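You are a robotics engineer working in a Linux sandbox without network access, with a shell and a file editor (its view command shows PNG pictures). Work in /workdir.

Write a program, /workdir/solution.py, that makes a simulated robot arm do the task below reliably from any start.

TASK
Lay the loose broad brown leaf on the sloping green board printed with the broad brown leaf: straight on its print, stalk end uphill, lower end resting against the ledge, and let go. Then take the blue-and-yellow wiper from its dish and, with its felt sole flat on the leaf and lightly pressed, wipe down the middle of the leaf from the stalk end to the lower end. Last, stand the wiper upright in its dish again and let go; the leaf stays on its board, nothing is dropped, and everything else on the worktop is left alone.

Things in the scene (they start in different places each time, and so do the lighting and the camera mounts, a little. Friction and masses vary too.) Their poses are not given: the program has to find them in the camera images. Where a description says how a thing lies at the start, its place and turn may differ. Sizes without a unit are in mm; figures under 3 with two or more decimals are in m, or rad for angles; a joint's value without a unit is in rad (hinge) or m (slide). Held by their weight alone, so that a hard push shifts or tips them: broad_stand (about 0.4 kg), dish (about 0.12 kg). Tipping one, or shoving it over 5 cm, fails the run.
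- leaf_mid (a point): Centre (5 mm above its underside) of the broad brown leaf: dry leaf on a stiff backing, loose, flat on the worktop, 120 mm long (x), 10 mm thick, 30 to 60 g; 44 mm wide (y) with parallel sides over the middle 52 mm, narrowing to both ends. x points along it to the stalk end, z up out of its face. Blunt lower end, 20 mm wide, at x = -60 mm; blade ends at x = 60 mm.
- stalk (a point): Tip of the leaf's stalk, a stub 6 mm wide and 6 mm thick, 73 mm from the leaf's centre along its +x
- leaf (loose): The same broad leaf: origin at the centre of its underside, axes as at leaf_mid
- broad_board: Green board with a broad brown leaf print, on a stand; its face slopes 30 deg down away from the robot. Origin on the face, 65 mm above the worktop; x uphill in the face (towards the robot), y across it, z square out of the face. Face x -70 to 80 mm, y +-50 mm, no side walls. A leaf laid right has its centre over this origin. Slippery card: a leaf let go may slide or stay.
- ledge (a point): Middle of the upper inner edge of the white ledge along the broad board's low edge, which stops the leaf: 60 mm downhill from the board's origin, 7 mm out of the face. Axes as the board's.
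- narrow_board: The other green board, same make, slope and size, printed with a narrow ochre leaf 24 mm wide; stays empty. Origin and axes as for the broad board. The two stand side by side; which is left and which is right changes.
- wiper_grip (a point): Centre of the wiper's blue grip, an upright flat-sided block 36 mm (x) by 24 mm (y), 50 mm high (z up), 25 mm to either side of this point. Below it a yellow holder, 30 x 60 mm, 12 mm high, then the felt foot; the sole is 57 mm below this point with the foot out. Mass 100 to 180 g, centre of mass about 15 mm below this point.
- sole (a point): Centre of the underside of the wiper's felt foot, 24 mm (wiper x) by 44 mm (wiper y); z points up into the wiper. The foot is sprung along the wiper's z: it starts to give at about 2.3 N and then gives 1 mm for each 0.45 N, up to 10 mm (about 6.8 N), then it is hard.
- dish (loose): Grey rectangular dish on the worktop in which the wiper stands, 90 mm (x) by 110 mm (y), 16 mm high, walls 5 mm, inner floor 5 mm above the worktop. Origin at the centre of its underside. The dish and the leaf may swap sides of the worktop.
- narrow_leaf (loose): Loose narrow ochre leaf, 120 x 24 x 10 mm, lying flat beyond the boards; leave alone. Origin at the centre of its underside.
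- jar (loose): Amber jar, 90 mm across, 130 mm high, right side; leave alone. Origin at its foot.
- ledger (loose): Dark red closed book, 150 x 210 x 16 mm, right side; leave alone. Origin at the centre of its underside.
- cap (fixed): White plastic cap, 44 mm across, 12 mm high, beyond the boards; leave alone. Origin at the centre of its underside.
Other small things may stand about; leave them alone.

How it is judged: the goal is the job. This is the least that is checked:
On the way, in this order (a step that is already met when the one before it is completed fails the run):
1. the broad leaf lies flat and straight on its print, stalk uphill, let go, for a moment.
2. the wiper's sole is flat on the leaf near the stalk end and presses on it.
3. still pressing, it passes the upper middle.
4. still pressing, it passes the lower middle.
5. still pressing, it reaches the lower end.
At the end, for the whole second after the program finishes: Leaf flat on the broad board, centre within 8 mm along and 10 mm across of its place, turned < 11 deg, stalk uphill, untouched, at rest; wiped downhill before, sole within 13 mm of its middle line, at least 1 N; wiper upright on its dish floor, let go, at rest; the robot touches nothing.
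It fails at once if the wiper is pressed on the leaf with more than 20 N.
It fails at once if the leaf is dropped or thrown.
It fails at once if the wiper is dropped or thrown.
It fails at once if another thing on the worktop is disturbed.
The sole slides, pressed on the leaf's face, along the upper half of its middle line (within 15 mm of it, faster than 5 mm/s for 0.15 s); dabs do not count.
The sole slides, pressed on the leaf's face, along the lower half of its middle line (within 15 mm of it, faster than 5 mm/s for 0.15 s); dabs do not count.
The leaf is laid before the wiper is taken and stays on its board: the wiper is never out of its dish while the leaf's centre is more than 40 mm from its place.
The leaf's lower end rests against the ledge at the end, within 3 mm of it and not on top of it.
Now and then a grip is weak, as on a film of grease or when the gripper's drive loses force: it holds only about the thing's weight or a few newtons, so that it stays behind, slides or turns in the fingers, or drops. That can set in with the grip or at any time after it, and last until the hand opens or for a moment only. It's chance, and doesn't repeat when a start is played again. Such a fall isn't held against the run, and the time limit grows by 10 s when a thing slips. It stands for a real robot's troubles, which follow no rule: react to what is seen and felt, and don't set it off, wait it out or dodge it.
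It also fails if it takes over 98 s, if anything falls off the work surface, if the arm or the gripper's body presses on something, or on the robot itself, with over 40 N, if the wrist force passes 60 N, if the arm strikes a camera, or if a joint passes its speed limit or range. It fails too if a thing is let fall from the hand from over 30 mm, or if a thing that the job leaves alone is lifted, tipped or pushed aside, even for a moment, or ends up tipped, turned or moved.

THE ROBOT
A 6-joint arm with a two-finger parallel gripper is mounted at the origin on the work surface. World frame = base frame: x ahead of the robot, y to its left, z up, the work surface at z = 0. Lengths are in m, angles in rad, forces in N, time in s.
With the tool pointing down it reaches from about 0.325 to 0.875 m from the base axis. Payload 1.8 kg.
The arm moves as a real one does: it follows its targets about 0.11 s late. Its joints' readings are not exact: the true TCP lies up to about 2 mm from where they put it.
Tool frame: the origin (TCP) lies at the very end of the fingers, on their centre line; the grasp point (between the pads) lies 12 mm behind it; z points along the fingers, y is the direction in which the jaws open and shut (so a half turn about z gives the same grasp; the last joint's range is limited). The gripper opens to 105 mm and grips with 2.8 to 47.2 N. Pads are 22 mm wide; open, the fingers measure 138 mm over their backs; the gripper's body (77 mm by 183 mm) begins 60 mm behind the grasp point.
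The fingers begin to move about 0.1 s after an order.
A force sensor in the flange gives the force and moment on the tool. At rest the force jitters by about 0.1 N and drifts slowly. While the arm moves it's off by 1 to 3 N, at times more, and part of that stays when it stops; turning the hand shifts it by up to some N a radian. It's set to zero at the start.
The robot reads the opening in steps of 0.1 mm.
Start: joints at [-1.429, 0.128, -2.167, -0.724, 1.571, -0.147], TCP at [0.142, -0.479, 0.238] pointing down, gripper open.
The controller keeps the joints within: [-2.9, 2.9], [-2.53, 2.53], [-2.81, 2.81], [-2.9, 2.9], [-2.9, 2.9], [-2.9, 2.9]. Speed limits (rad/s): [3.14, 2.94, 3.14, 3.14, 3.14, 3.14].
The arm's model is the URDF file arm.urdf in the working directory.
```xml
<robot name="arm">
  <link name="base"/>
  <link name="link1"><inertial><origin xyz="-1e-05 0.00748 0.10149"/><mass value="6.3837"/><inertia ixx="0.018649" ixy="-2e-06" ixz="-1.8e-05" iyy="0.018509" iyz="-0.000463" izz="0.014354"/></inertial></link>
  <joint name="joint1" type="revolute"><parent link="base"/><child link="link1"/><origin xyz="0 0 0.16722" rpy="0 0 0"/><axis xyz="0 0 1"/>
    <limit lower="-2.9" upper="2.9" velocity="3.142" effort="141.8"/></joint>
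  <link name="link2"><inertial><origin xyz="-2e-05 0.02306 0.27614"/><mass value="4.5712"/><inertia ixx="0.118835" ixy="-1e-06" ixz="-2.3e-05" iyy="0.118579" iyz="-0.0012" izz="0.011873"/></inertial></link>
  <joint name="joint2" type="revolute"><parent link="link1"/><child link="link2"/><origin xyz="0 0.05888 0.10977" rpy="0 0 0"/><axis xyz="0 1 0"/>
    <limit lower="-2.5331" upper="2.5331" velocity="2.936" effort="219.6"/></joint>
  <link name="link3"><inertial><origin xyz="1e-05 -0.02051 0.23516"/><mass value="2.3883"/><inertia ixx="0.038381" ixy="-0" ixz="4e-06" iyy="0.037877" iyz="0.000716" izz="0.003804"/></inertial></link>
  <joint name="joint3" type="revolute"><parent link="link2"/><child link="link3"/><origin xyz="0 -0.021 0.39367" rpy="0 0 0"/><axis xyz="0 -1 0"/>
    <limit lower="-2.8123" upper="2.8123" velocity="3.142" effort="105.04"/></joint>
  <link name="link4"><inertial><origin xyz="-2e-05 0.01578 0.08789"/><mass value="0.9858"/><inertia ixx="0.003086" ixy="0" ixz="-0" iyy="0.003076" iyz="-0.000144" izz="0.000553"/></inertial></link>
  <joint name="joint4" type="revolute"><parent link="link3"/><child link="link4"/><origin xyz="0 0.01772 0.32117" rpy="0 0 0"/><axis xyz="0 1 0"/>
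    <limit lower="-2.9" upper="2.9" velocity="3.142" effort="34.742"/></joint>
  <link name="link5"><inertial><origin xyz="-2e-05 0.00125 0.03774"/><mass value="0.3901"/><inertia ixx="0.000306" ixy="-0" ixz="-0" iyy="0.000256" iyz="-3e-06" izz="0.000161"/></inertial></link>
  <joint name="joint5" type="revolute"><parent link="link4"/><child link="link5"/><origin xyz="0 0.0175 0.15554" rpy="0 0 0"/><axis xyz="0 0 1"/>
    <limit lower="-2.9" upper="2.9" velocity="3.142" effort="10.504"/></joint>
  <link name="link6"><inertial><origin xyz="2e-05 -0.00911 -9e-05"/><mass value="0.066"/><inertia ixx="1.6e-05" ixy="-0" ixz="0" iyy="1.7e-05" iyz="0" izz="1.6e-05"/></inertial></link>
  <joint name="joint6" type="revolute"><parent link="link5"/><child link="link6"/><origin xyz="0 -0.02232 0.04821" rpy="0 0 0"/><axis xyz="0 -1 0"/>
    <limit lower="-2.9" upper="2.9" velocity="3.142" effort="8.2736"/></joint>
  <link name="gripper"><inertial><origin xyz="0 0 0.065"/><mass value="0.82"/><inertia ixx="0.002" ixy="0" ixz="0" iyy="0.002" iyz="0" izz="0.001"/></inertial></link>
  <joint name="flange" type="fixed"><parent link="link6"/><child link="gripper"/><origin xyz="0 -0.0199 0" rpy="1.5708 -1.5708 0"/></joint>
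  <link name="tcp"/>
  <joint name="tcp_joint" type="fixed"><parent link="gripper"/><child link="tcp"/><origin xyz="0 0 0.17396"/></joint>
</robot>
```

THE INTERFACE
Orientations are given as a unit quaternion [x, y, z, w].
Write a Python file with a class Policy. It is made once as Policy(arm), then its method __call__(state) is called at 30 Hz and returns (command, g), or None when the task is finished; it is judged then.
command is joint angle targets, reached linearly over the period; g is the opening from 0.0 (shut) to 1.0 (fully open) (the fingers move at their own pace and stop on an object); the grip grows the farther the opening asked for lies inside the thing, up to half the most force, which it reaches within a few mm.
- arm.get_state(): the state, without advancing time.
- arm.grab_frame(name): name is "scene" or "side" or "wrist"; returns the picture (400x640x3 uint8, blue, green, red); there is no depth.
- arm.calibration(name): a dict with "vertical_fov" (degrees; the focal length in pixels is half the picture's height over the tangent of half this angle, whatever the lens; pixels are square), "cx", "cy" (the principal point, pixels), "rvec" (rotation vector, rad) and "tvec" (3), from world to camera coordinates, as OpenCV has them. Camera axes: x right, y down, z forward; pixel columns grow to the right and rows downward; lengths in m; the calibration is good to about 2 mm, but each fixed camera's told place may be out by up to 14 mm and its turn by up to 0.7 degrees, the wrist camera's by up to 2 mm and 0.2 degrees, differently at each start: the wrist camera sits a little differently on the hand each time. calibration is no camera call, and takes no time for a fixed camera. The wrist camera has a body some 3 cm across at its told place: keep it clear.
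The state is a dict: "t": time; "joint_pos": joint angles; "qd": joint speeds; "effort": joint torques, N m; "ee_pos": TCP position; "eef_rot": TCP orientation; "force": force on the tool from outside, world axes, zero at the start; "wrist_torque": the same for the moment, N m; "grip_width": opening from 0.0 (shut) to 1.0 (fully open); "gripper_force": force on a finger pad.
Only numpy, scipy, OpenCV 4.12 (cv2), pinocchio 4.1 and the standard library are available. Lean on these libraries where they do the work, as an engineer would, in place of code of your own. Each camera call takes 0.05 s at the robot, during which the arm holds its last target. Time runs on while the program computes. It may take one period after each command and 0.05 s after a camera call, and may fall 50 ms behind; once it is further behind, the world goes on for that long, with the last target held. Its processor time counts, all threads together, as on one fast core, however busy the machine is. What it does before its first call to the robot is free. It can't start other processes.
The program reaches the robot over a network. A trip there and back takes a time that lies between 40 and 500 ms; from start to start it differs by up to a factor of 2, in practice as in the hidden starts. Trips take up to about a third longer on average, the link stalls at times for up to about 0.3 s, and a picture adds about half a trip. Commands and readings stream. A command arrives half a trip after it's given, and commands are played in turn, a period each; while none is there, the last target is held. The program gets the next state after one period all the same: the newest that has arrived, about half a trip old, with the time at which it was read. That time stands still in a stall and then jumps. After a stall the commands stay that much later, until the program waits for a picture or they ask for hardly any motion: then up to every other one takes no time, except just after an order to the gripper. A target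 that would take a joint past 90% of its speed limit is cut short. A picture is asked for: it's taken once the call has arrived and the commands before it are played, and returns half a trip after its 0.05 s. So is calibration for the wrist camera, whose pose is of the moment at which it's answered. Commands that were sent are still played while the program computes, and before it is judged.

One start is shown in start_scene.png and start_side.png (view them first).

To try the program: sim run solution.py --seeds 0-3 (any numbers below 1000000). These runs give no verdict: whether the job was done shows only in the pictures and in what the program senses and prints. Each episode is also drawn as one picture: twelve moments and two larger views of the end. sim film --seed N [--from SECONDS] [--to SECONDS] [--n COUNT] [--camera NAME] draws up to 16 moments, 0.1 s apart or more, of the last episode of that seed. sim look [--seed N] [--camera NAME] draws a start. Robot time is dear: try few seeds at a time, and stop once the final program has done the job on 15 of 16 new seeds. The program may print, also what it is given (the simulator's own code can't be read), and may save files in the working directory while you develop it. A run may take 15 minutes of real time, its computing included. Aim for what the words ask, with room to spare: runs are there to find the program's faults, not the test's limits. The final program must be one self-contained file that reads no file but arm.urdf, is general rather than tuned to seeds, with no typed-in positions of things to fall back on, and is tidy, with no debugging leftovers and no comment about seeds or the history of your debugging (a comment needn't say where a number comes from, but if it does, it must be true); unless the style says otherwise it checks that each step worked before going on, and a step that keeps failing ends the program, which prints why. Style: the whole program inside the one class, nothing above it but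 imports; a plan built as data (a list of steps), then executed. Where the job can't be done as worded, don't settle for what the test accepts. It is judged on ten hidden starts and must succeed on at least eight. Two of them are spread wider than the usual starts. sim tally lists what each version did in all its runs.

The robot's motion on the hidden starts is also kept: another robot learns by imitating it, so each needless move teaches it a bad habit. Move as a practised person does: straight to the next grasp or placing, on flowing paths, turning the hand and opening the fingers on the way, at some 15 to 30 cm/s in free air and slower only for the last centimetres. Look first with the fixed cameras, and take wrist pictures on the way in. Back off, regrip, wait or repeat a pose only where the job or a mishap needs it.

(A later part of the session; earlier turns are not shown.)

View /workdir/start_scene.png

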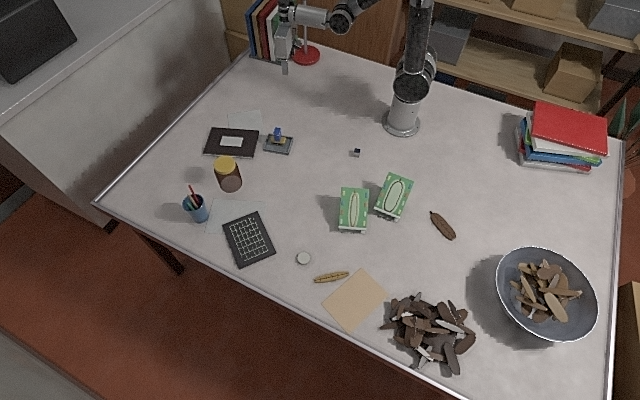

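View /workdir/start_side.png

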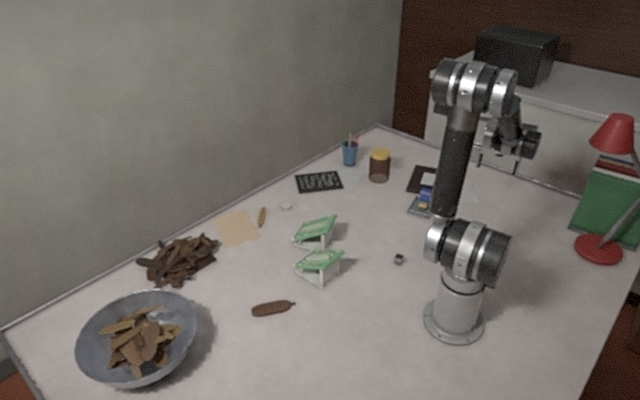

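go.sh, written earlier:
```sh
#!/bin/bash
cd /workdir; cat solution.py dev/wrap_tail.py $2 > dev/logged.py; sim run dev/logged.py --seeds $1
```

```bash
cd /workdir && sed -n 1,420p solution.py
```

```bash
cd /workdir && sed -n 420,900p solution.py
```

```bash
cd /workdir && cat dev/rv.py dev/wrap_tail.py dev/go.sh dev/inj.sh dev/show.py; ls -t logs | head -30; sim tally
```

```text
import itertools
from collections import Counter, deque
from types import SimpleNamespace

import cv2
import numpy as np
import pinocchio as pin
from scipy import ndimage, optimize, spatial


class Policy:
    """Lays the broad leaf on its board, wipes it down and puts the wiper back.

    The fixed cameras find everything roughly, a wrist picture on the way in
    makes it exact, and the force sensor finds the surfaces. Each step of the
    plan is a generator that yields once per control period.

    Poses are pin.SE3 in metres. A leaf's origin is the centre of its underside
    and the wiper's the centre of its sole. The hand holds both with its camera
    on their -x side, which on the board is downhill.
    """

    class Failure(Exception):
        """A step did not have the result it should; it may name its own remedy."""

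        def __init__(self, reason, remedy=None):
            super().__init__(reason)
            self.remedy = remedy

    PERIOD = 1 / 30
    MAX_TRIES = 4

    # Things; outlines are (x, half width) in mm.
    SLOPE = np.radians(30)
    BOARD_HEIGHT = 0.065
    DISH_FLOOR = 0.005
    LEAF_THICKNESS = 0.010
    LEAF_WIDTH = 0.044
    LEAF_OUTLINE = [(-60, 10), (-52, 16), (-42, 20), (-26, 22), (26, 22), (42, 19.5), (52, 14), (60, 6)]
    BROAD_PRINT = [(-60, 21), (-42, 28), (-26, 29), (26, 29), (46, 26), (65, 14)]
    NARROW_PRINT = [(-60, 13), (-22, 19), (22, 19), (65, 11)]
    GRIP_SIZE = (0.036, 0.024)
    GRIP_HEIGHT = 0.057

    # Hand; boxes are (centre, half size) in the tool frame.
    MAX_OPENING = 0.105
    FINGER_THICKNESS = 0.0165
    JAW_ROOM = 0.020
    SQUEEZE = 0.012
    BODY_BOX = ((0, 0, -0.123), (0.0385, 0.0915, 0.051))
    CLEARANCE = 0.014
    ARM_RADIUS = 0.068
    SPIN_LIMIT = 2.87

    # Motion.
    FAST, BRISK, SLOW, CREEP = 0.28, 0.18, 0.05, 0.007
    TILT_RATE, SPIN_RATE = 0.8, 1.7
    BLEND_TICKS = 13
    TRAVEL_HEIGHT = 0.16
    MIN_RADIUS = 0.37

    # Joint servos: the error that overcomes dry friction, and the integral and damping terms per unit of stiffness.
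    FRICTION_ERROR = np.array([5.2, 5.2, 5.2, 5.2, 2.1, 2.0]) / 1000
    SERVO_INTEGRAL, SERVO_DAMPING = 4.0, 0.085

    # Wiping.
    WIPE_FROM, WIPE_TO = 0.047, -0.051
    WIPE_SPEED = 0.05
    WIPE_FORCE = 4.5
    FOOT_PRELOAD, FOOT_STIFFNESS = 2.3, 450.0

    # Degrees of freedom of a fit, as indices into (x, y, z, roll, pitch, yaw).
    PLANAR, SLIDING, IN_JAWS, FREE = (0, 1, 5), (0, 1, 2, 5), (0, 1, 2, 4), (0, 1, 2, 3, 4, 5)

    def __init__(self, arm):
        cv2.setNumThreads(1)
        self.robot = pin.buildModelFromUrdf("arm.urdf")
        self.robot_data = self.robot.createData()
        self.tcp_frame = self.robot.getFrameId("tcp")
        self.models = self._build_models()
        self.blend = np.hanning(self.BLEND_TICKS + 2)[1:-1]
        self.blend /= self.blend.sum()
        self.flip = self._pose(pitch=np.pi)

        # name: (action, steps that take its place when it fails)
        regrip_wiper = ["find wiper", "pick up wiper", "turn wiper", "pick up wiper", "stand wiper"]
        self.steps = {
            "survey": (self._survey, ["survey"]),
            "take leaf": (self._take_leaf, ["find leaf", "take leaf"]),
            "lay leaf": (self._lay_leaf, ["find leaf", "take leaf", "lay leaf"]),
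            "take wiper": (self._take_wiper, regrip_wiper + ["take wiper"]),
            "wipe": (self._wipe, regrip_wiper + ["take wiper", "wipe"]),
            "stand wiper": (self._stand_wiper, regrip_wiper),
            "withdraw": (self._withdraw, []),
            "find leaf": (self._find_leaf, ["step aside", "find leaf"]),
            "find wiper": (self._find_wiper, ["step aside", "find wiper"]),
            "pick up wiper": (self._pick_up_wiper, regrip_wiper[:-1]),
            "turn wiper": (self._turn_wiper, regrip_wiper[:3]),
            "step aside": (self._step_aside, []),
        }
        self.plan = ["survey", "take leaf", "lay leaf", "take wiper", "wipe", "stand wiper", "withdraw"]

        self.arm = arm
        self.state = arm.get_state()
        self.joints = np.array(self.state["joint_pos"])
        self.home_joints = self.joints.copy()
        self.direction, self.lead, self.wound_up = np.zeros((3, 6))
        self.opening = self.MAX_OPENING
        self.forces = deque(maxlen=16)
        self.goal = self._waypoint(self._tcp())
        self.recent_goals = deque([self.goal] * self.BLEND_TICKS, maxlen=self.BLEND_TICKS)
        self.lens = arm.calibration("wrist")
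        self.camera_mount = self._tcp().inverse() * self._camera_pose(self.lens)

        self.things = {}            # name: pose in the world
        self.held = None            # what is gripped, and how
        self.scene = None           # the survey's view from the scene camera
        self.clear_spot = None      # where the leaf lay at first
        self.mishap_at = None       # where the hand was when a step failed
        self.earlier_views = None   # wrist views of a thing that got away, until it is gripped again
        self.run = self._execute()

    def __call__(self, state):
        self.state = state
        self.forces.append(np.array(state["force"]))
        return next(self.run, None)

    def _execute(self):
        queue, failures = deque(self.plan), Counter()
        while queue:
            name = queue.popleft()
            action, remedy = self.steps[name]
            try:
                yield from action()
            except self.Failure as failure:
                remedy = failure.remedy or remedy
                failures[name] += 1
                self.mishap_at = self._tcp().translation
                print(f"{self.state['t']:.1f} s: '{name}' failed: {failure}")
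                if not remedy or failures[name] >= self.MAX_TRIES:
                    print(f"Giving up at '{name}'.")
                    return
                queue.extendleft(reversed(remedy))
        print(f"{self.state['t']:.1f} s: done.")

    def _check(self, condition, reason):
        if not condition:
            raise self.Failure(reason)

    # ---------------------------------------------------------------- steps

    def _survey(self):
        """Find everything with the fixed cameras."""
        yield from self._wait(1)
        views = self._fixed_views()
        self.scene = views[0]
        self._locate_boards(self.scene)
        self._locate_tall_things(self.scene)
        self.things["leaf"] = self._stalk_forward(views, self._locate(views, "leaf", [self._pose()]))
        self.things["wiper"] = self._locate(views, "wiper", [self._pose(z=self.DISH_FLOOR)])

    def _take_leaf(self):
        """Look at the leaf from above and grip it across its middle."""
        if self.held:
            return
        rough = self.things["leaf"]
        yield from self._travel([(rough * self._pose(z=0.14) * self.flip, self.FAST)], self.LEAF_WIDTH + self.JAW_ROOM)
        view = yield from self._wrist_view()
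        leaf = self._stalk_forward([view], self._refind(view, "leaf", rough, rough.rotation))
        self.things["leaf"] = leaf = self._pinpoint(view, "leaf", leaf, leaf.rotation)
        if self.clear_spot is None:
            self.clear_spot = leaf.translation
            self._correct_survey()
        # A slightly askew grasp serves where room is short or the last joint is at its limit.
        options = []
        for shift, pitch, roll, yaw in itertools.product((0, -0.013, 0.013, -0.026, 0.026), (0, -0.14, 0.14, -0.4, 0.4),
                                                         (0, -0.05, 0.05), np.linspace(-0.28, 0.28, 9)):
            height = 0.003 + 0.01 * abs(pitch) + 0.03 * abs(roll)
            cost = (shift / 0.008) ** 2 + (pitch / 0.1) ** 2 + abs(roll) / 0.02 + abs(yaw) / 0.04
            options.append((cost, leaf * self._pose(shift, 0, height, roll, pitch, yaw) * self.flip))
        yield from self._grasp("leaf", self._best_pose(options, "leaf", view), self.LEAF_WIDTH)

    def _lay_leaf(self):
        """Carry the leaf over its board, feel for the ledge, lower it onto the face and let go."""
        def leaf_at(along, above):
            return self.things["broad"] * self._pose(along, 0, above) * self.held.pose.inverse()

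        yield from self._travel([(leaf_at(0.035, 0.087), self.FAST)])
        view = yield from self._wrist_view()
        self._measure_grip(view, self.SLIDING)
        board = self._measure_board(view, self._tcp() * self.held.pose)
        uphill, hover = board.rotation[:, 0], 0.0036
        yield from self._glide([(leaf_at(0.018, 0.02), self.BRISK), (leaf_at(0.0095, hover), self.SLOW),
                                (leaf_at(0.0055, hover), self.SLOW / 2)])
        yield from self._feel(leaf_at(-0.0015, hover), uphill, self.CREEP, 0.8)
        self._halt()
        along = (board.inverse() * self._goal() * self.held.pose).translation[0]
        yield from self._glide([(leaf_at(along, 0.002), self.CREEP)])
        yield from self._wait(self.BLEND_TICKS - 4)
        yield from self._release()
        self._check(self._leaf_lies_right((yield from self._wrist_view(settle=False))), "the leaf does not lie on its print")

    def _take_wiper(self):
        """Look at the standing wiper from above and grip it deep, across its narrow width."""
        rough = self._facing_base(self.things["wiper"])
        above = rough * self._pose(z=self.TRAVEL_HEIGHT) * self.flip
        yield from self._travel([(above, self.FAST)], self.GRIP_SIZE[1] + self.JAW_ROOM)
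        view = yield from self._wrist_view()
        wiper = self._facing_base(self._refind(view, "wiper", rough))
        self.things["wiper"] = wiper = self._pinpoint(view, "wiper", wiper)
        self.things.setdefault("dish", wiper)
        self._check(self._stands_in_dish(wiper), "the wiper does not stand in its dish")
        options = [(lift / 0.008 + abs(pitch) / 0.15,
                    wiper * self._pose(z=self.GRIP_HEIGHT + lift, pitch=pitch) * self._pose(z=-0.02) * self.flip)
                   for lift, pitch in itertools.product((0, 0.006, 0.012, 0.024), (0, -0.25, 0.25))]
        yield from self._grasp("wiper", self._best_pose(options, "wiper", view), self.GRIP_SIZE[1])

    def _wipe(self):
        """Press the sole on the stalk end and draw it down the leaf's middle line."""
        def sole_at(along, above):
            return self.things["leaf"] * self._pose(along, 0, self.LEAF_THICKNESS + above) * self.held.pose.inverse()

        yield from self._travel([(sole_at(self.WIPE_FROM, 0.05), self.FAST)])
        view = yield from self._wrist_view()
        shift, turn = self._measure_grip(view)
        self._check(shift < 0.025 and turn < 0.3, "the wiper has slid in the fingers")
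        if not self._leaf_lies_right(self._without(view, "wiper", self._tcp() * self.held.pose)):
            raise self.Failure("the leaf has moved", ["stand wiper", "find leaf"] + self.plan[1:5])
        leaf = self.things["leaf"]
        normal = leaf.rotation[:, 2]
        give = (self.WIPE_FORCE - self.FOOT_PRELOAD) / self.FOOT_STIFFNESS
        yield from self._glide([(sole_at(self.WIPE_FROM, 0.015), self.BRISK), (sole_at(self.WIPE_FROM, 0.004), self.SLOW)])
        touch = yield from self._feel(sole_at(self.WIPE_FROM, -give), normal, 2 * self.CREEP)
        self._check(touch, "the sole did not touch the leaf")
        level = (leaf.inverse() * touch.pose * self.held.pose).translation[2] - self.LEAF_THICKNESS - give
        self.goal = self._waypoint(sole_at(self.WIPE_FROM, level))
        yield from self._wait(6)

        stroke = np.arange(self.WIPE_FROM, self.WIPE_TO, -self.WIPE_SPEED * self.PERIOD)
        trim = 0.0
        for tick, along in enumerate(np.r_[stroke, np.full(self.BLEND_TICKS, self.WIPE_TO)]):
            self.goal = self._waypoint(sole_at(along, level + trim))
            yield from self._wait(1)
            if tick > 6:
                pressure = (np.mean(list(self.forces)[-4:], axis=0) - touch.idle) @ normal
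                self._check(1.2 < pressure < 12, f"the sole presses with {pressure:.1f} N")
                trim += (pressure - self.WIPE_FORCE) / self.FOOT_STIFFNESS * self.PERIOD
                trim = np.clip(trim, -0.003, 0.003)
        shift, turn = self._measure_grip((yield from self._wrist_view(settle=False)))
        self._check(turn < 0.12, "the wiper turned in the fingers during the stroke")

    def _stand_wiper(self):
        """Set the wiper down where it stood in its dish and let go."""
        if not self.held:
            return
        options = [(abs(turn) / 0.3, self.things["dish"] * self._pose(yaw=turn) * self.held.pose.inverse())
                   for turn in np.linspace(-np.pi, np.pi, 25)]
        stand = self._best_pose(options, "wiper") * self.held.pose

        def sole_at(above):
            return self._pose(z=above) * stand * self.held.pose.inverse()

        yield from self._travel([(sole_at(0.115), self.FAST), (sole_at(0.04), self.BRISK)])
        self._measure_grip((yield from self._wrist_view(settle=False)))
        yield from self._glide([(sole_at(0.015), self.BRISK), (sole_at(0.004), self.SLOW)])
        for depth in (0.0015, 0.008, 0.02):
            if touch := (yield from self._feel(sole_at(-depth), np.array([0, 0, 1.0]), 2 * self.CREEP)):
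                break
        self._check(touch, "the wiper did not touch the dish")
        self._halt()
        yield from self._release()
        view = yield from self._wrist_view(settle=False)
        score, wiper = self._fit([view], "wiper", stand)
        self._check(score > 0.7 and self._stands_in_dish(wiper), "the wiper does not stand in its dish")
        self.things["wiper"] = wiper

    def _withdraw(self):
        """Lift the hand clear, and see that the leaf is still on its board."""
        yield from self._glide([(self._goal() * self._pose(z=-0.08), self.BRISK)])
        yield from self._wait(self.BLEND_TICKS)
        leaf = self.things["leaf"]
        found = [match for view in self._fixed_views()
                 for match in self._search(view, "leaf", [leaf], leaf.translation, 0.06, axes=leaf.rotation)]
        self._check(any(score > 0.6 for score, _ in found), "the leaf is not to be seen on its board")

    # ------------------------------------------------- steps after a mishap

    def _find_leaf(self):
        """Look for a leaf that got away, on the worktop and on both boards."""
        if not self.held:
            slopes = [self.things[name] for name in ("broad", "narrow")]
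            views, leaf = yield from self._look_for("leaf", [self._pose()], slopes)
            self.things["leaf"] = self._stalk_forward(views, leaf)

    def _find_wiper(self):
        """Look for a wiper that got away: standing, or lying on its front or its side."""
        if not self.held:
            rests = [self._pose(z=self.DISH_FLOOR)]
            rests += [self._pose(z=self.GRIP_SIZE[0] / 2, pitch=side * np.pi / 2) for side in (-1, 1)]
            rests += [self._pose(z=0.039, roll=side * np.radians(110)) for side in (-1, 1)]
            _, self.things["wiper"] = yield from self._look_for("wiper", rests)

    def _pick_up_wiper(self):
        """Grip a fallen wiper: slantwise, so that the hand can stand it up, or failing that square to its length."""
        rough = self.things["wiper"]
        if self.held or self._stands_in_dish(rough):
            return

        def grasps(wiper):
            options = []
            for turn, slant, reach in itertools.product(np.radians([0, 90, 180, 270]),
                                                        np.radians([0, -25, 25, -45, 45, -60, 60, -90, 90]), (0.01, 0.003)):
                pose = wiper * self._pose(z=self.GRIP_HEIGHT, pitch=slant, yaw=turn) * self._pose(z=-reach) * self.flip
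                lean = self._tilt(pose * self.flip)
                options.append((2 * slant ** 2 + 2 * lean ** 2 + abs(np.sin(turn)) / 2 - reach / 0.01, pose))
            return options

        self.opening = self.GRIP_SIZE[0] + self.JAW_ROOM
        back = self._best_pose(grasps(rough), "wiper") * self._pose(z=-0.13)
        yield from self._travel([(self._pose(z=max(0, self.TRAVEL_HEIGHT - back.translation[2])) * back, self.FAST)])
        view = yield from self._wrist_view()
        self.things["wiper"] = wiper = self._pinpoint(view, "wiper", self._refind(view, "wiper", rough))
        grasp = self._best_pose(grasps(wiper), "wiper", view)
        across_x = abs(grasp.rotation[:, 1] @ wiper.rotation[:, 0]) > 0.7
        yield from self._grasp("wiper", grasp, self.GRIP_SIZE[0 if across_x else 1])

    def _turn_wiper(self):
        """Lay a wiper that is held square to its length down again, its grip towards where the hand has room to lean."""
        if not self.held or self._tilt(self.held.pose * self.flip) < 1.3:
            return
        rest = self._pose(z=self.things["wiper"].translation[2] + 0.002) * pin.SE3(self.things["wiper"].rotation, np.zeros(3))
        x, y, _ = self.clear_spot
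        outward = np.arctan2(y, x) - np.arctan2(rest.rotation[1, 2], rest.rotation[0, 2])
        grip = rest.act(np.array([0, 0, self.GRIP_HEIGHT]))
        obstacles = self._obstacles("wiper")
        options = []
        for turn in np.linspace(-1.2, 1.2, 9):
            lying = self._pose(x, y, yaw=outward + turn) * self._pose(-grip[0], -grip[1]) * rest
            behind = lying.act(np.array([0, 0, 0.18])) + (0, 0, 0.06)
            room = min(np.linalg.norm(obstacles - behind, axis=1).min(), 0.13)
            options.append((abs(turn) - room / 0.02, lying * self.held.pose.inverse()))
        down = self._best_pose(options, "wiper")
        yield from self._travel([(self._pose(z=0.15) * down, self.FAST), (self._pose(z=0.02) * down, self.BRISK), (down, self.SLOW)])
        yield from self._wait(self.BLEND_TICKS)
        self.things["wiper"], self.earlier_views = down * self.held.pose, []
        yield from self._release()

    def _step_aside(self):
        """Clear the fixed cameras' view."""
        home = self._forward(self.home_joints)
        yield from self._travel([(home, self.FAST)])
        self.mishap_at = home.translation

    def _look_for(self, name, rests, slopes=()):
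        """Rise over the place of the mishap and search the wrist view, else the fixed ones: (views, pose)."""
        self.opening = max(self.opening, self._width() + self.JAW_ROOM, self.LEAF_WIDTH + self.JAW_ROOM)
        yield from self._wait(3)
        x_axis = self._goal().rotation[:, 0]
        above = self._pose(*self.mishap_at[:2], 0.2, roll=np.pi, yaw=np.arctan2(x_axis[1], x_axis[0]))
        yield from self._travel([(above, self.FAST)])
        views = [(yield from self._wrist_view())]
        self.earlier_views = []
        try:
            pose = self._locate(views, name, rests, slopes)
            self.earlier_views = views
        except self.Failure:
            views = self._fixed_views()
            pose = self._locate(views, name, rests, slopes)
        return views, pose

    # ------------------------------------------------------ parts of steps

    def _grasp(self, name, pose, width):
        """Come in along the fingers, close them, and check the width of what they hold."""
        def back(distance):
            return pose * self._pose(z=-distance)

        self.earlier_views = None
        yield from self._glide([(back(0.075), self.BRISK), (back(0.02), self.BRISK), (pose, self.SLOW)])
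        yield from self._wait(self.BLEND_TICKS - 2)
        self.opening = width - self.SQUEEZE
        widths = []
        while len(widths) < 45:
            yield from self._wait(1)
            widths.append(self._width())
            if len(widths) > 3 and widths[-1] < width + 0.008 and np.ptp(widths[-3:]) < 0.0003:
                break
        self._check(-0.003 < widths[-1] - width < 0.008, f"the fingers closed to {1000 * widths[-1]:.0f} mm on the {name}")
        self.held = SimpleNamespace(name=name, width=width, square=False, pose=self._tcp().inverse() * self.things[name])

    def _watch_grip(self):
        """The opening tells when a thing has come square to the pads, and when it is gone."""
        held, excess = self.held, self._width() - self.held.width
        if excess < -0.005:
            self.held = None
            raise self.Failure(f"the {held.name} slipped from the fingers")
        if excess < -0.0001 and not held.square:
            rotation = held.pose.rotation
            turn = pin.Quaternion.FromTwoVectors(rotation @ np.round(rotation[1]), np.array([0, 1.0, 0]))
            held.pose, held.square = pin.SE3(turn.matrix() @ rotation, held.pose.translation), True

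    def _release(self):
        width, self.held = self.held.width, None
        self.opening = width + self.JAW_ROOM
        for _ in range(45):
            yield from self._wait(1)
            if self._width() > width + 0.7 * self.JAW_ROOM:
                return
        raise self.Failure("the fingers did not open")

    def _measure_grip(self, view, free=(0, 1)):
        """Update the held thing's pose in the hand from a wrist view: how far it (slid, turned).

        Along the free axes the picture is always believed, in depth and pitch only where it shows a clear slip.
        """
        tcp, name = self._tcp(), self.held.name
        expected = tcp * self.held.pose
        share, pose = self._snap([view], name, expected, free, tcp.rotation)
        starts, loose = [pose], sorted({*free, *self.IN_JAWS})
        if share < 0.8:
```

```text
        if share < 0.8:
            slips = [tcp * self._pose(z=drop, pitch=pitch) * self.held.pose
                     for drop in (0, 0.01, 0.02, 0.03) for pitch in np.linspace(-0.9, 0.9, 9)]
            slips.sort(key=lambda slip: -self._score(view, name, slip))
            starts += [self._fit([view], name, slip, loose, tcp.rotation)[1] for slip in slips[:2]]
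        best, slipped = max((self._snap([view], name, start, loose, tcp.rotation) for start in starts),
                            key=lambda match: match[0])
        slip = pose.inverse() * slipped
        if best > max(share, 0.6) and (self._tilt(slip) > 0.06 or np.linalg.norm(slip.translation) > 0.0045):
            pose = slipped
        elif share < 0.5:
            pose = expected
        self.held.pose = tcp.inverse() * pose
        change = expected.inverse() * pose
        return np.linalg.norm(change.translation), self._tilt(change)

    def _measure_board(self, view, leaf):
        """Update the broad board's pose from a wrist view in which the leaf covers part of it."""
        view = self._without(view, "leaf", leaf)
        score, board = self._fit([view], "broad", self.things["broad"])
        self._check(score > 0.7, "the broad board is not where it was seen")
        self.things["broad"] = self._snap([view], "broad", board, self.SLIDING)[1]
        return self.things["broad"]

    def _leaf_lies_right(self, view):
        """Update the poses of the board and of the leaf on it; is it straight, and down at the ledge?"""
        board = self.things["broad"]
        _, leaf = self._fit([view], "leaf", board, axes=board.rotation)
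        board = self._measure_board(view, leaf)
        score, leaf = self._fit([view], "leaf", board, axes=board.rotation)
        offset = board.inverse() * leaf
        along, across, _ = offset.translation
        turn = pin.rpy.matrixToRpy(offset.rotation)[2]
        self.things["leaf"] = board * self._pose(y=across, yaw=turn)
        return score > 0.7 and abs(along) < 0.005 and abs(across) < 0.007 and abs(turn) < 0.13

    def _stands_in_dish(self, wiper):
        place = self.things.get("dish", wiper)
        return self._tilt(wiper) < 0.15 and np.linalg.norm(wiper.translation - place.translation) < 0.02

    def _facing_base(self, wiper):
        """Of the wiper's two equivalent poses, the one with x towards the robot."""
        return wiper if wiper.rotation[:2, 0] @ wiper.translation[:2] < 0 else wiper * self._pose(yaw=np.pi)

    def _best_pose(self, options, target, view=None):
        """Of (cost, tool pose) options, the cheapest reachable one that leaves the hand room."""
        options = sorted(options, key=lambda option: option[0])
        for name in {"broad", "narrow", "jar", "bowl"} & self.things.keys() if view else ():
            if self._clearance(options[0][1], self._surface(name)) < 2 * self.CLEARANCE:
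                score, pose = self._fit([view], name, self.things[name])
                if score > 0.75 and np.linalg.norm(pose.translation - self.things[name].translation) < 0.03:
                    self.things[name] = pose
        obstacles = self._obstacles(target)
        best, lowest = None, np.inf
        for cost, pose in options:
            if cost >= lowest:
                break
            room = self._clearance(pose, obstacles)
            if room < -0.005 or cost + (self.CLEARANCE - room) / 0.001 >= lowest or not self._above_worktop(pose):
                continue
            axis = self._wrist_axis(pose)
            if axis is not None and min(axis[:, 2].min(), spatial.distance.cdist(axis, obstacles).min()) > self.ARM_RADIUS:
                best, lowest = pose, cost + max(0, self.CLEARANCE - room) / 0.001
        self._check(best is not None, f"the {target} is out of the hand's reach")
        return best

    def _obstacles(self, target):
        return np.vstack([self._surface(name) for name in self.things if name not in (target, "leaf")])

    def _surface(self, name):
        return self._apply(self.things[name], self.models[name].surface)

    def _hand_boxes(self):
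        """Centres and half sizes, in the tool frame, of the body, the camera and the open fingers."""
        fingers = ((0, 0, -0.036), (0.011, self.opening / 2 + self.FINGER_THICKNESS, 0.036))
        return np.array([self.BODY_BOX, (self.camera_mount.translation, (0.02, 0.02, 0.02)), fingers]).transpose(1, 0, 2)

    def _above_worktop(self, pose):
        centres, halves = self._hand_boxes()
        return np.all(self._apply(pose, centres)[:, 2] - halves @ abs(pose.rotation[2]) > (0.015, 0.015, 0.0005))

    def _clearance(self, pose, points):
        """Distance from the points to the hand at a pose; negative inside it."""
        centres, halves = self._hand_boxes()
        gaps = abs(self._apply(pose.inverse(), points) - centres[:, None]) - halves[:, None]
        return (np.linalg.norm(np.maximum(gaps, 0), axis=2) + np.minimum(gaps.max(axis=2), 0)).min()

    # --------------------------------------------------------------- motion

    def _wait(self, ticks):
        """Send commands: the recent goals, averaged, which rounds off every start, corner and stop."""
        for _ in range(ticks):
            self.recent_goals.append(self.goal)
            before, self.joints = self.joints, self._solve(self.blend @ np.array(self.recent_goals), self.joints)
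            yield self.joints + self._friction_lead(self.joints - before), float(np.clip(self.opening / self.MAX_OPENING, 0, 1))
            if self.held:
                self._watch_grip()

    def _friction_lead(self, step):
        """A brief lead on each joint that reverses; it would else stick until its servo has wound up."""
        self.direction = np.clip(self.direction + step / 0.0005, -1, 1)
        self.lead += (self.FRICTION_ERROR * self.direction - self.lead - self.wound_up) * self.PERIOD / self.SERVO_DAMPING
        self.wound_up += self.SERVO_INTEGRAL * self.lead * self.PERIOD
        return self.lead

    def _halt(self):
        """Drop what is left of a slow path."""
        self.goal = self.blend @ np.array(self.recent_goals)
        self.recent_goals.extend([self.goal] * self.BLEND_TICKS)

    def _path(self, legs):
        """Goals, one per period, along straight legs given as (pose, speed); bowed out near the base."""
        start = self.goal
        share = np.linspace(0, 1, 21)
        bow = np.sin(np.pi * share)
        for pose, speed in legs:
            end = self._waypoint(pose)
            change = end - start
            line = start + np.outer(share, change)
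            radius = np.hypot(*line[:, :2].T)
            lack = min(self.MIN_RADIUS, radius[0], radius[-1]) - radius
            line[:, :2] *= (1 + bow * max(0, (lack[1:-1] / bow[1:-1]).max()) / radius)[:, None]
            length = np.linalg.norm(np.diff(line[:, :3], axis=0), axis=1).sum()
            duration = max(length / speed, np.linalg.norm(change[3:5]) / self.TILT_RATE, abs(change[5]) / self.SPIN_RATE)
            ticks = max(1, round(duration / self.PERIOD))
            yield from np.transpose([np.interp(np.arange(1, ticks + 1) / ticks, share, column) for column in line.T])
            start = end

    def _glide(self, legs):
        """Feed in a path; the arm flows on into whatever is fed in next."""
        for self.goal in self._path(legs):
            yield from self._wait(1)

    def _travel(self, legs, opening=None):
        """Back out along the fingers and rise above the things on the worktop, then follow the legs."""
        here = self._goal()
        rise = min(self.TRAVEL_HEIGHT, legs[0][0].translation[2]) - 0.01 - here.translation[2]
        if rise > 0.01:
            out = here * self._pose(z=-min(rise, 0.04))
            top = self._pose(z=here.translation[2] + rise - out.translation[2]) * out
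            yield from self._glide([(out, self.BRISK), (top, self.FAST)])
        self.opening = opening or self.opening
        yield from self._glide(legs)

    def _feel(self, pose, push, speed, force=1.2):
        """Creep towards a pose until something pushes back along `push`.

        Returns the tool pose at the touch and the force reading just before it, or None.
        """
        def gap(position):
            return (position - pose.translation) @ push

        goals = list(self._path([(pose, speed)]))
        near = gap(self.goal[:3]) + 0.002
        gaps = deque(maxlen=2)
        for self.goal in goals + goals[-1:] * (self.BLEND_TICKS + 6):
            yield from self._wait(1)
            gaps.append(gap(self._tcp().translation))
            forces = np.array(self.forces)
            idle = np.median(forces[:-4], axis=0)
            if ((forces[-2:] - idle) @ push).min() > (force if gaps[-1] < near else 4.0):
                return SimpleNamespace(pose=self._pose(*(push * gaps[0])) * pose, idle=idle)
        return None

    # ----------------------------------------------------------- kinematics

    def _tcp(self):
        return pin.XYZQUATToSE3(np.r_[self.state["ee_pos"], self.state["eef_rot"]])

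    def _width(self):
        return self.state["grip_width"] * self.MAX_OPENING

    def _goal(self):
        return self._forward(self._solve(self.goal, self.joints))

    def _forward(self, joints):
        pin.framesForwardKinematics(self.robot, self.robot_data, joints)
        return self.robot_data.oMf[self.tcp_frame].copy()

    def _solve(self, waypoint, joints):
        """Joints for a waypoint: TCP position, the fingers' lean from straight down as a rotation vector, last joint."""
        joints = np.r_[joints[:5], waypoint[5]]
        target = np.r_[waypoint[:3], -pin.exp3(np.r_[waypoint[3:5], 0])[:, 2]]
        for _ in range(30):
            tcp = self._forward(joints)
            fingers = tcp.rotation[:, 2]
            error = target - np.r_[tcp.translation, fingers]
            if abs(error).max() < 1e-5:
                break
            jacobian = pin.computeFrameJacobian(self.robot, self.robot_data, joints, self.tcp_frame, pin.LOCAL_WORLD_ALIGNED)
            step = np.linalg.lstsq(np.vstack([jacobian[:3], -pin.skew(fingers) @ jacobian[3:]])[:, :5], error, rcond=1e-4)[0]
            joints[:5] += step * min(1, 0.4 / abs(step).max())
        return joints

    @staticmethod
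    def _lean(pose):
        return pin.log3(pin.Quaternion.FromTwoVectors(np.array([0, 0, -1.0]), pose.rotation[:, 2]).matrix())[:2]

    def _joints_for(self, pose):
        seed = np.r_[np.arctan2(pose.translation[1], pose.translation[0]), self.home_joints[1:]]
        joints = self._solve(np.r_[pose.translation, self._lean(pose), 0], seed)
        spin = self._forward(joints).rotation.T @ pose.rotation
        return np.r_[joints[:5], np.arctan2(spin[1, 0], spin[0, 0])]

    def _waypoint(self, pose):
        spin = np.clip(self._joints_for(pose)[5], -self.SPIN_LIMIT, self.SPIN_LIMIT)
        return np.r_[pose.translation, self._lean(pose), spin]

    def _wrist_axis(self, pose):
        """Points along the forearm and wrist for a tool pose; None if it is out of reach or too near a singularity."""
        joints = self._joints_for(pose)
        if not (self._forward(joints).isApprox(pose, 1e-3) and abs(joints).max() <= self.SPIN_LIMIT
                and -2.6 < joints[2] < -0.3 and 0.5 < joints[4] < 2.64):
            return None
        elbow, bend, wrist = (self.robot_data.oMi[k].translation for k in (3, 4, 6))
        return np.vstack([np.linspace(elbow, bend, 8), np.linspace(bend, wrist, 8)])

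    @staticmethod
    def _pose(x=0.0, y=0.0, z=0.0, roll=0.0, pitch=0.0, yaw=0.0):
        return pin.SE3(pin.rpy.rpyToMatrix(float(roll), float(pitch), float(yaw)), np.array([x, y, z], float))

    @staticmethod
    def _apply(pose, points):
        return points @ pose.rotation.T + pose.translation

    @staticmethod
    def _tilt(pose):
        return np.arccos(np.clip(pose.rotation[2, 2], -1, 1))

    # --------------------------------------------------------------- vision

    def _build_models(self):
        """Each thing as convex parts with their strength in one colour channel, drawn in order."""
        def solid(outline, bottom, top):
            return np.array([(x, side * y, z) for x, y in outline for side in (-1, 1) for z in (bottom, top)]) / 1000

        def block(x, y, bottom, top, bevel=2.0):
            face = [(side * (x - bevel), y - bevel) for side in (-1, 1)]
            waist = [(side * (x - cut), y - bevel + cut) for side in (-1, 1) for cut in (0, bevel)]
            return np.vstack([solid(face, bottom, top), solid(waist, bottom + bevel, top - bevel)])

        def ring(radius, heights, count=24):
            angles = np.linspace(0, 2 * np.pi, count, endpoint=False)
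            return np.array([(radius * np.cos(a), radius * np.sin(a), z) for a in angles for z in heights]) / 1000

        def model(colour, centre, blob, margin, parts, surface=None):
            corners = np.vstack([part for part, _ in parts])
            return SimpleNamespace(colour=colour, centre=np.array([0, 0, centre]), blob=blob, margin=margin,
                                   parts=parts, corners=corners, surface=corners if surface is None else surface)

        def board(outline):
            face = np.mgrid[-70:81:10, -50:51:10, 0:1].reshape(3, -1).T / 1000
            return model("green", 0, 0.03, 0.012, [(solid([(-60, 50), (80, 50)], -4, 0), 1.0), (solid(outline, 0, 0), 0.3),
                                                   (solid([(-67, 50), (-60, 50)], 0, 7), 0.0)], face)

        return {
            "leaf": model("brown", 0.01, 0.02, 0.014, [(solid([(58, 3), (73, 3)], 2, 8), 0.7),
                                                      (solid(self.LEAF_OUTLINE, 0, 10), 1.0)]),
            "wiper": model("blue", 0.065, 0.012, 0.015, [(block(15, 30, 20, 32), -1.0), (block(18, 12, 32, 82), 1.0)]),
            "broad": board(self.BROAD_PRINT),
            "narrow": board(self.NARROW_PRINT),
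            "jar": model("yellow", 0.13, 0.03, 0.02, [(ring(40, (118, 130)), 1.0)], ring(45, range(10, 131, 20), 48)),
            "dish": model("dark", 0, 0.03, 0.02, [(solid([(x, 55) for x in range(-45, 46, 10)], 0, 11), 1.0)]),
            "bowl": model("dark", 0.085, 0.08, 0.03, [(ring(150, [85]), 1.0)], ring(152, [85], 120)),
        }

    @staticmethod
    def _camera_pose(calibration):
        return pin.SE3(pin.exp3(np.array(calibration["rvec"], float)), np.array(calibration["tvec"], float)).inverse()

    def _fixed_views(self):
        calibrations = {name: self.arm.calibration(name) for name in ("scene", "side")}
        return [self._view(self.arm.grab_frame(name), lens, self._camera_pose(lens)) for name, lens in calibrations.items()]

    def _wrist_view(self, settle=True):
        """Take a picture at the end of the path, with the hand masked out.

        Pictures lag the joint readings, so to place things in the world the arm must settle first.
        """
        while np.any(np.array(self.recent_goals) != self.goal):
            yield from self._wait(1)
        for _ in range(20 if settle else 0):
            if abs(self.state["qd"]).max() < 0.06 and abs(self.state["joint_pos"] - self.joints).max() < 0.01:
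                break
            yield from self._wait(1)
        if abs(self.lead).max() > 0.001:  # the last command is held during the picture, so it must carry no lead
            self.lead, self.wound_up = np.zeros(6), self.FRICTION_ERROR * self.direction
            yield from self._wait(1)
        image = self.arm.grab_frame("wrist")
        self.state = self.arm.get_state()
        tcp = self._tcp()
        view = self._view(image, self.lens, tcp * self.camera_mount)
        inner = self._width() / 2 - 0.001
        boxes = [((-0.04, 0.004), (-0.12, 0.12), (-0.072, -0.08))]
        for side in (-1, 1):
            boxes.append(((-0.013, 0.013), (side * inner, side * (inner + 0.018)), (0.001, -0.072)))
            boxes.append(((-0.013, 0.015), (side * (inner + 0.012), side * 0.12), (-0.066, -0.072)))
        for box in boxes:
            self._fill(view.hidden, view, self._apply(tcp, np.array(list(itertools.product(*box)))), 0)
        return view

    def _view(self, image, calibration, pose):
        """A picture as colour channels relative to the grey of the worktop, with its projection."""
        focal = image.shape[0] / 2 / np.tan(np.radians(calibration["vertical_fov"]) / 2)
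        lens = np.array([[focal, 0, calibration["cx"]], [0, focal, calibration["cy"]], [0, 0, 1]])
        smooth = cv2.GaussianBlur(image.astype(np.float32), (0, 0), 0.6)
        opponent = cv2.transform(smooth, np.array([[0.2, 0.2, 0.2], [0, -2, 2], [-2, 1, 1]]))
        log = cv2.log(smooth + 10)
        few = log[::6, ::6].reshape(-1, 3)
        bright = few[few[:, 1] >= np.median(few[:, 1])]
        grey = np.median(bright - bright[:, 1:2], axis=0) + np.median(bright[:, 1])
        b, g, r = cv2.split(log - grey)
        yellow = np.clip(np.minimum(r, g) - b, 0, 0.4)
        colours = {"brown": np.clip(r - g, 0, 0.25), "green": np.clip(g - (r + b) / 2, 0, 0.3), "yellow": yellow,
                   "blue": np.clip(b - np.maximum(r, g), 0, 0.4) - yellow, "dark": np.clip(-g, 0, 0.6)}
        return SimpleNamespace(image=image, pose=pose, focal=focal, matrix=lens @ pose.inverse().homogeneous[:3],
                               colours=colours, opponent=opponent, hidden=np.zeros(g.shape, np.uint8))

    @staticmethod
    def _project(view, points, kind=np.float32):
        scaled = points @ view.matrix[:, :3].T + view.matrix[:, 3]
        return (scaled[..., :2] / np.maximum(scaled[..., 2:], 1e-3)).astype(kind)

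    def _fill(self, mask, view, points, margin):
        """Mark in a mask the picture of the points' convex hull, grown by a margin in metres."""
        hull = cv2.convexHull(np.clip(self._project(view, points), -3000, 3000).round().astype(np.int32))
        grow = margin * view.focal / np.linalg.norm(points.mean(axis=0) - view.pose.translation)
        cv2.fillConvexPoly(mask, hull, 1)
        cv2.polylines(mask, [hull], True, 1, int(2 * grow) + 1)

    def _without(self, view, name, pose):
        """A copy of a view with a thing masked out."""
        view = SimpleNamespace(**{**vars(view), "hidden": view.hidden.copy()})
        self._fill(view.hidden, view, self._apply(pose, self.models[name].corners), 0.002)
        return view

    def _patch(self, view, name, pose, count, colour=None):
        """Pixels on and around a thing, and their normalised values in its colour."""
        model, mask = self.models[name], np.zeros_like(view.hidden)
        self._fill(mask, view, self._apply(pose, model.corners), model.margin)
        pixels = cv2.findNonZero(mask & ~view.hidden)
        if pixels is None or len(pixels) < 40:
            return None
        pixels = pixels[:, 0]
        if len(pixels) > count:
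            golden = (np.sqrt(5) - 1) / 2
            pixels = pixels[(np.arange(count) * golden % 1 * len(pixels)).astype(int)]
        return pixels.T.astype(float), self._unit(view.colours[colour or model.colour][pixels[:, 1], pixels[:, 0]])

    def _draw(self, view, name, pose, pixels):
        """What these pixels should show, with soft edges so that it varies smoothly."""
        drawn = np.zeros(pixels.shape[1])
        for corners, value in self.models[name].parts:
            hull = cv2.convexHull(self._project(view, self._apply(pose, corners)))[:, 0].astype(float)
            edges = np.roll(hull, -1, axis=0) - hull
            inward = edges[:, ::-1] * (-1, 1) / (np.hypot(*edges.T)[:, None] + 1e-9)
            depth = (inward @ pixels - (inward * hull).sum(axis=1)[:, None]).min(axis=0)
            drawn += np.clip(0.5 + depth / 2.5, 0, 1) * (value - drawn)
        return drawn

    @staticmethod
    def _unit(values, noise=0.01):
        values = values - values.mean()
        return values / np.sqrt(values @ values + noise ** 2 * len(values))

    def _score(self, view, name, pose, count=500, colour=None):
        """Correlation of the picture with a thing at a pose; 1 is a perfect match."""
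        patch = self._patch(view, name, pose, count, colour)
        return 0.0 if patch is None else patch[1] @ self._unit(self._draw(view, name, pose, patch[0]))

    def _mover(self, pose, free, axes):
        """A function that moves a pose along the free axes, in steps of 1 mm and 0.02 rad."""
        basis = np.diag([0.001] * 3 + [0.02] * 3)[:, list(free)]
        axes = np.eye(3) if axes is None else axes

        def moved(steps):
            shift, turn = (basis @ steps).reshape(2, 3) @ axes.T
            return pin.SE3(pin.exp3(turn) @ pose.rotation, pose.translation + shift)

        return moved

    def _fit(self, views, name, pose, free=PLANAR, axes=None):
        """Move a pose until the thing's colours best match the views: (score, pose)."""
        origin = np.full(len(free), 10.0)  # leastsq scales its first step and its differences by this

        def misfit(x):
            errors = [self._unit(self._draw(view, name, moved(x - origin), pixels)) - seen
                      for view, (pixels, seen) in patches]
            return np.concatenate(errors + [0.002 * (x - origin)])

        for count in (700, 2000):
            patches = [(view, patch) for view in views if (patch := self._patch(view, name, pose, count))]
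            if not patches:
                return 0.0, pose
            moved = self._mover(pose, free, axes)
            best = optimize.leastsq(misfit, origin, epsfcn=1e-4, ftol=1e-3, maxfev=70, factor=1, full_output=True)[0]
            pose = moved(best - origin)
        return np.mean([self._score(view, name, pose, 2000) for view in views]), pose

    def _edges(self, view, name, pose, reach):
        """Points on the thing's visible outline, their normals in the picture, and the edges found along these."""
        points, normals = [], []
        for corners, _ in self.models[name].parts:
            pixels = self._project(view, self._apply(pose, corners))
            hull = cv2.convexHull(pixels, returnPoints=False)[:, 0]
            for a, b in zip(hull, np.roll(hull, -1)):
                run = pixels[b] - pixels[a]
                count = int(min(np.hypot(*run), 400) / 4)
                if count:
                    points += [corners[a] + (corners[b] - corners[a]) * (k + 0.5) / count for k in range(count)]
                    normals += [run[::-1] * (1, -1) / np.hypot(*run)] * count
        points, normals = np.reshape(points, (-1, 3)), np.reshape(normals, (-1, 2))
        if not len(points):
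            return points, normals, normals
        pixels = self._project(view, self._apply(pose, points))
        offsets = np.arange(-reach - 1, reach + 1.1, 0.5)
        lines = (pixels[:, None] + offsets[:, None] * normals[:, None]).astype(np.float32)
        inside, outside = (self._draw(view, name, pose, (pixels + side * normals).T) for side in (-1.5, 1.5))
        hidden = cv2.remap(view.hidden, lines, None, cv2.INTER_NEAREST, borderValue=1).any(axis=1)
        usable = (abs(inside - outside) > 0.5) & ~hidden
        profile = cv2.remap(view.opponent, lines, None, cv2.INTER_CUBIC)
        strength = np.linalg.norm(profile[:, 2:] - profile[:, :-2], axis=2)
        peak = 1 + (strength * np.exp(-0.5 * (offsets[1:-1] / reach) ** 2))[:, 1:-1].argmax(axis=1)
        before, at, after = (strength[np.arange(len(peak)), peak + k] for k in (-1, 0, 1))
        shift = offsets[peak + 1] + 0.25 * np.clip((after - before) / np.maximum(2 * at - before - after, 1e-3), -1, 1)
        shift[at < 5] = 4 * reach
        return points[usable], normals[usable], (pixels + shift[:, None] * normals)[usable]

    def _snap(self, views, name, pose, free=PLANAR, axes=None):
        """Move a nearly right pose until its outline lies on the edges in the views: (share that does, pose)."""
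        def misses(steps):
            return np.concatenate([((self._project(view, self._apply(moved(steps), points), float) - found) * normals).sum(axis=1)
                                   for view, (points, normals, found) in edges])

        for reach in (6, 3, 2):
            edges = [(view, self._edges(view, name, pose, reach)) for view in views]
            moved = self._mover(pose, free, axes)
            steps = optimize.least_squares(lambda x: np.r_[misses(x), 0.1 * x], np.zeros(len(free)),
                                           loss="cauchy", f_scale=reach / 4, ftol=1e-3).x
            pose, errors = moved(steps), misses(steps)
        return np.sum(abs(errors) < 1.2) / max(len(errors), 20), pose

    @staticmethod
    def _grid(centre, radius, cell, height):
        span = np.arange(-radius, radius, cell)
        return np.stack(np.broadcast_arrays(centre[0] + span[:, None], centre[1] + span, height), axis=-1)

    def _blobs(self, view, name, height, centre, radius):
        """Points at a height, within the arm's reach, where the thing's colour peaks; strongest first."""
        model = self.models[name]
        grid = self._grid(centre, radius, model.blob / 4, height)
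        colour = np.maximum(view.colours[model.colour], 0) * (view.hidden == 0)
        plan = cv2.remap(colour, self._project(view, grid), None, cv2.INTER_LINEAR)
        blob = cv2.GaussianBlur(plan, (0, 0), 4) - cv2.GaussianBlur(plan, (0, 0), 8)
        reach = np.hypot(grid[..., 0], grid[..., 1])
        peak = (blob == ndimage.maximum_filter(blob, 5)) & (blob > 0.003) & (abs(reach - 0.6) < 0.33) & (grid[..., 0] > 0.1)
        return grid[peak][np.argsort(-blob[peak])]

    def _search(self, view, name, attitudes, centre=(0.4, 0), radius=0.75, blobs=10, keep=2, axes=None):
        """Try attitudes of one height at every blob and fit the best: [(score, pose)], best first."""
        middle = self.models[name].centre
        found = []
        for blob in self._blobs(view, name, attitudes[0].act(middle)[2], centre, radius)[:blobs]:
            poses = [pin.SE3(attitude.rotation, blob - attitude.rotation @ middle) for attitude in attitudes]
            found.append(max(((self._score(view, name, pose), pose) for pose in poses), key=lambda match: match[0]))
        found.sort(key=lambda match: -match[0])
        return sorted((self._fit([view], name, pose, axes=axes) for _, pose in found[:keep]), key=lambda match: -match[0])

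    def _locate(self, views, name, rests, slopes=()):
        """Find a thing in one of its resting attitudes, or on a slope; the first view to see it well counts."""
        turns = [self._pose(yaw=yaw) for yaw in np.arange(8) * np.pi / 8]
        found = []
        for view in views:
            for rest in rests:
                found += self._search(view, name, [turn * rest for turn in turns], blobs=8)
            for slope in slopes:
                poses = [slope * self._pose(x, y) * turn for x in (-0.025, 0.01) for y in (-0.025, 0, 0.025) for turn in turns]
                found.append(self._fit([view], name, max(poses, key=lambda pose: self._score(view, name, pose)), axes=slope.rotation))
        score, best = max(found, key=lambda match: match[0], default=(0, None))
        self._check(score > 0.78, f"the {name} is not to be seen")
        if len(rests) + len(slopes) > 1:
```

```text
import sys,pickle,time;sys.path.insert(0,'dev')
from off import *
def fmt(p): return np.r_[p.translation*1e3, np.degrees(pin.rpy.matrixToRpy(p.rotation))].round(1).tolist()
P=Policy(Fake())
def load(i):
    L,pics,marks,things=pickle.load(open('logs/%s.pkl'%i,'rb')); out=[]
    for n,t,im,cal,cp,tcp,w in pics:
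        tcp=pin.SE3(tcp)
        if cal['vertical_fov']>62:
            P.arm.grab_frame=lambda n:im; st=dict(P.state,ee_pos=tcp.translation,eef_rot=pin.SE3ToXYZQUAT(tcp)[3:],grip_width=w/.105); P.arm.get_state=lambda:st
            g=P._wrist_view()
            try:
                while 1: next(g)
            except StopIteration as e: v=e.value
        else: v=P._view(im,cal,pin.SE3(cp))
        v.img=im;v.tcp=tcp;v.step=n;v.t=t;out.append(v)
    return out,{k:pin.SE3(v) for k,v in things.items()}
def draw(v,name,pose,z=3,box=(220,60,460,380)):
    im=cv2.resize((v.img*(1-.4*v.hidden[...,None])).astype(np.uint8),None,fx=z,fy=z,interpolation=cv2.INTER_CUBIC)
    pts,n,f=P._edges(v,name,pose,2)
    for u in P._project(v,P._apply(pose,pts)): cv2.circle(im,tuple(((u+.5)*z).astype(int)),1,(0,0,255),-1)
    for u in f: cv2.circle(im,tuple(((u+.5)*z).astype(int)),1,(0,255,255),-1)
    return im[box[1]*z:box[3]*z,box[0]*z:box[2]*z]

import pickle as _pk, time as _tm
_Base = Policy
def _fmt(p):
    return np.r_[p.translation*1e3, np.degrees(pin.rpy.matrixToRpy(p.rotation))].round(1).tolist()
class Policy(_Base):
    def __init__(s, arm):
        s.L=[]; s.pics=[]; s.marks=[]
        super().__init__(arm)
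        for n,(a,r) in list(s.steps.items()): s.steps[n]=(s._named(n,a),r)
    def _named(s,n,a):
        def g():
            s.cur=n; s.t0=s.state['t']; s.marks.append((n,s.state['t'])); print('%.1f -- %s'%(s.state['t'],n)); yield from a()
        return g
    def _view(s,image,cal,pose):
        s.pics.append((s.cur,s.state['t'],image,cal,pose.homogeneous,s._tcp().homogeneous,s._width()))
        if len(s.pics)==1: s.id=int(image.sum())%100000; print('id',s.id)
        return super()._view(image,cal,pose)
    def _measure_grip(s,view,*a):
        b=s.held.pose; sc=s._score(view,s.held.name,s._tcp()*b)
        try: return super()._measure_grip(view,*a)
        finally: print('   grip',_fmt(b.inverse()*s.held.pose),'%.2f->%.2f'%(sc,s._score(view,s.held.name,s._tcp()*s.held.pose)))
    def _snap(s,views,name,pose,*a,**k):
        r=super()._snap(views,name,pose,*a,**k); s.last_share,s.last_snap=r
        if VERBOSE or r[0]<.75: print('     snap',name,a[:1],round(r[0],2),_fmt(pose.inverse()*r[1]),_fmt(r[1]))
        return r
    def _locate(s,views,name,*a):
        r=super()._locate(views,name,*a); print('   locate',name,len(views),_fmt(r),[round(float(s._score(v,name,r)),2) for v in views]); return r
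    def _best_pose(s,options,target,*a,**k):
        r=super()._best_pose(options,target,*a,**k); ob=np.vstack([s._surface(n) for n in s.things if n not in ('leaf',target)]); o=min(options,key=lambda o:o[0])[1]
        print('   best',_fmt(o.inverse()*r),'clear %.0f -> %.0f'%(1e3*s._clearance(o,ob),1e3*s._clearance(r,ob))); return r
    def _feel(s,pose,push,*a,**k):
        r=yield from super()._feel(pose,push,*a,**k)
        print('   %.2f feel: short of the end by'%s.state['t'],None if r is None else round(1e3*(r.pose.translation-pose.translation)@push,1)); return r
    def _leaf_lies_right(s,v):
        r=super()._leaf_lies_right(v); print('   leaf on board',r,_fmt(s.things['broad'].inverse()*s.last_snap),'share %.2f'%s.last_share); return r
    def _stands_in_dish(s,w):
        print('   wiper vs home',_fmt(s.things.get('dish',w).inverse()*w)); return super()._stands_in_dish(w)
    def __call__(s,st):
        try: r=super().__call__(st)
        except Exception:
            import traceback; print(traceback.format_exc()); r=None
        if r is not None and INJECT: r=INJECT(s,r)
        if r is None: _pk.dump((s.L,s.pics,s.marks,{k:v.homogeneous for k,v in s.things.items()}),open('/workdir/logs/%d.pkl'%s.id,'wb'))
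        else: s.L.append((st,r[0].copy(),r[1],s._forward(s.joints).homogeneous))
        return r
INJECT=None
VERBOSE=False
#!/bin/bash
cd /workdir; cat solution.py dev/wrap_tail.py $2 > dev/logged.py; sim run dev/logged.py --seeds $1
#!/bin/bash
# seed step delay [ticks]
cat > /workdir/dev/inj_tail.py <<F

def INJECT(s,r):
    if s.cur=="$2" and not hasattr(s,'inj') and s.state['t']-s.t0>$3 and s.held: s.inj=${4:-6}; s.injw=s._width()+0.004; print('   INJECT at %.1f'%s.state['t'])
    if getattr(s,'inj',0)>0:
        s.inj-=1; return r[0],s.injw/.105
    return r
F
/workdir/dev/go.sh $1 /workdir/dev/inj_tail.py
import sys,pickle;sys.path.insert(0,'dev')
from plot import *
L,pics,marks,things=pickle.load(open('logs/%s.pkl'%sys.argv[1],'rb'))
a,b=(float(sys.argv[2]),float(sys.argv[3])) if len(sys.argv)>2 else (0,1e3)
L=[l for l in L if a<=l[0]['t']<=b]
t=np.array([l[0]['t'] for l in L]);F=np.array([l[0]['force'] for l in L]);p=np.array([l[0]['ee_pos'] for l in L]);pc=np.array([l[3][:3,3] for l in L])
Ft=np.array([l[3][:3,:3].T@l[0]['force'] for l in L])
v=np.linalg.norm(np.diff(pc,axis=0),axis=1)*30
plot([('z',t,np.c_[pc[:,2],p[:,2]]*1e3),('speed',t[1:],v),('F tool',t,Ft-np.median(Ft,0)),('width',t,[(l[2]*105,l[0]['grip_width']*105) for l in L]),('grip F',t,[l[0]['gripper_force'] for l in L]),('q',t,[l[1] for l in L])],'dev/a.png',H=210)
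ims=[]
for n,tt,im,*_ in pics[2:]:
    im=im.copy();cv2.putText(im,'%s %.1f'%(n,tt),(5,20),0,.6,(0,255,255),2);ims.append(im)
while len(ims)%3: ims.append(ims[0]*0)
cv2.imwrite('dev/b.png',np.vstack([np.hstack(ims[i:i+3]) for i in range(0,len(ims),3)]))
41548.pkl
98873.pkl
74393.pkl
17352.pkl
30876.pkl
29834.pkl
97995.pkl
98066.pkl
53068.pkl
57404.pkl
79881.pkl
85372.pkl
67126.pkl
versions 1-1: 2 runs
version 2, dev/probe1.py: 2 runs, on seeds 0-1; peak wrist force 2 N, highest fall 0 mm, largest shift of a thing to be left alone 0 mm
version 3, dev/logged.py: 1 runs, on seeds 1; peak wrist force 6 N, highest fall 4 mm, largest shift of a thing to be left alone 0 mm
version 4, dev/logged.py: 1 runs, on seeds 1; peak wrist force 18 N, highest fall 0 mm, largest shift of a thing to be left alone 0 mm
version 5, dev/logged.py: 1 runs, on seeds 7; peak wrist force 4 N, highest fall 0 mm, largest shift of a thing to be left alone 0 mm
version 6, dev/logged.py: 4 runs, on seeds 15,39,44,50; peak wrist force 23 N, highest fall 0 mm, largest shift of a thing to be left alone 0 mm
version 7, dev/logged.py: 1 runs, on seeds 15; peak wrist force 17 N, highest fall 0 mm, largest shift of a thing to be left alone 0 mm
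version 8, dev/logged.py: 6 runs, on seeds 100-105; peak wrist force 15 N, highest fall 0 mm, largest shift of a thing to be left alone 0 mm
version 9, dev/logged.py: 1 runs, on seeds 101; peak wrist force 4 N, highest fall 95 mm, largest shift of a thing to be left alone 0 mm
version 10, dev/logged.py: 1 runs, on seeds 102; peak wrist force 4 N, highest fall 59 mm, largest shift of a thing to be left alone 0 mm
version 11, dev/logged.py: 1 runs, on seeds 102; peak wrist force 10 N, highest fall 42 mm, largest shift of a thing to be left alone 0 mm
version 12, dev/logged.py: 1 runs, on seeds 105; peak wrist force 9 N, highest fall 8 mm, largest shift of a thing to be left alone 0 mm
version 13, dev/logged.py: 1 runs, on seeds 104; peak wrist force 10 N, highest fall 62 mm, largest shift of a thing to be left alone 0 mm
The program as it stands hasn't run.
```

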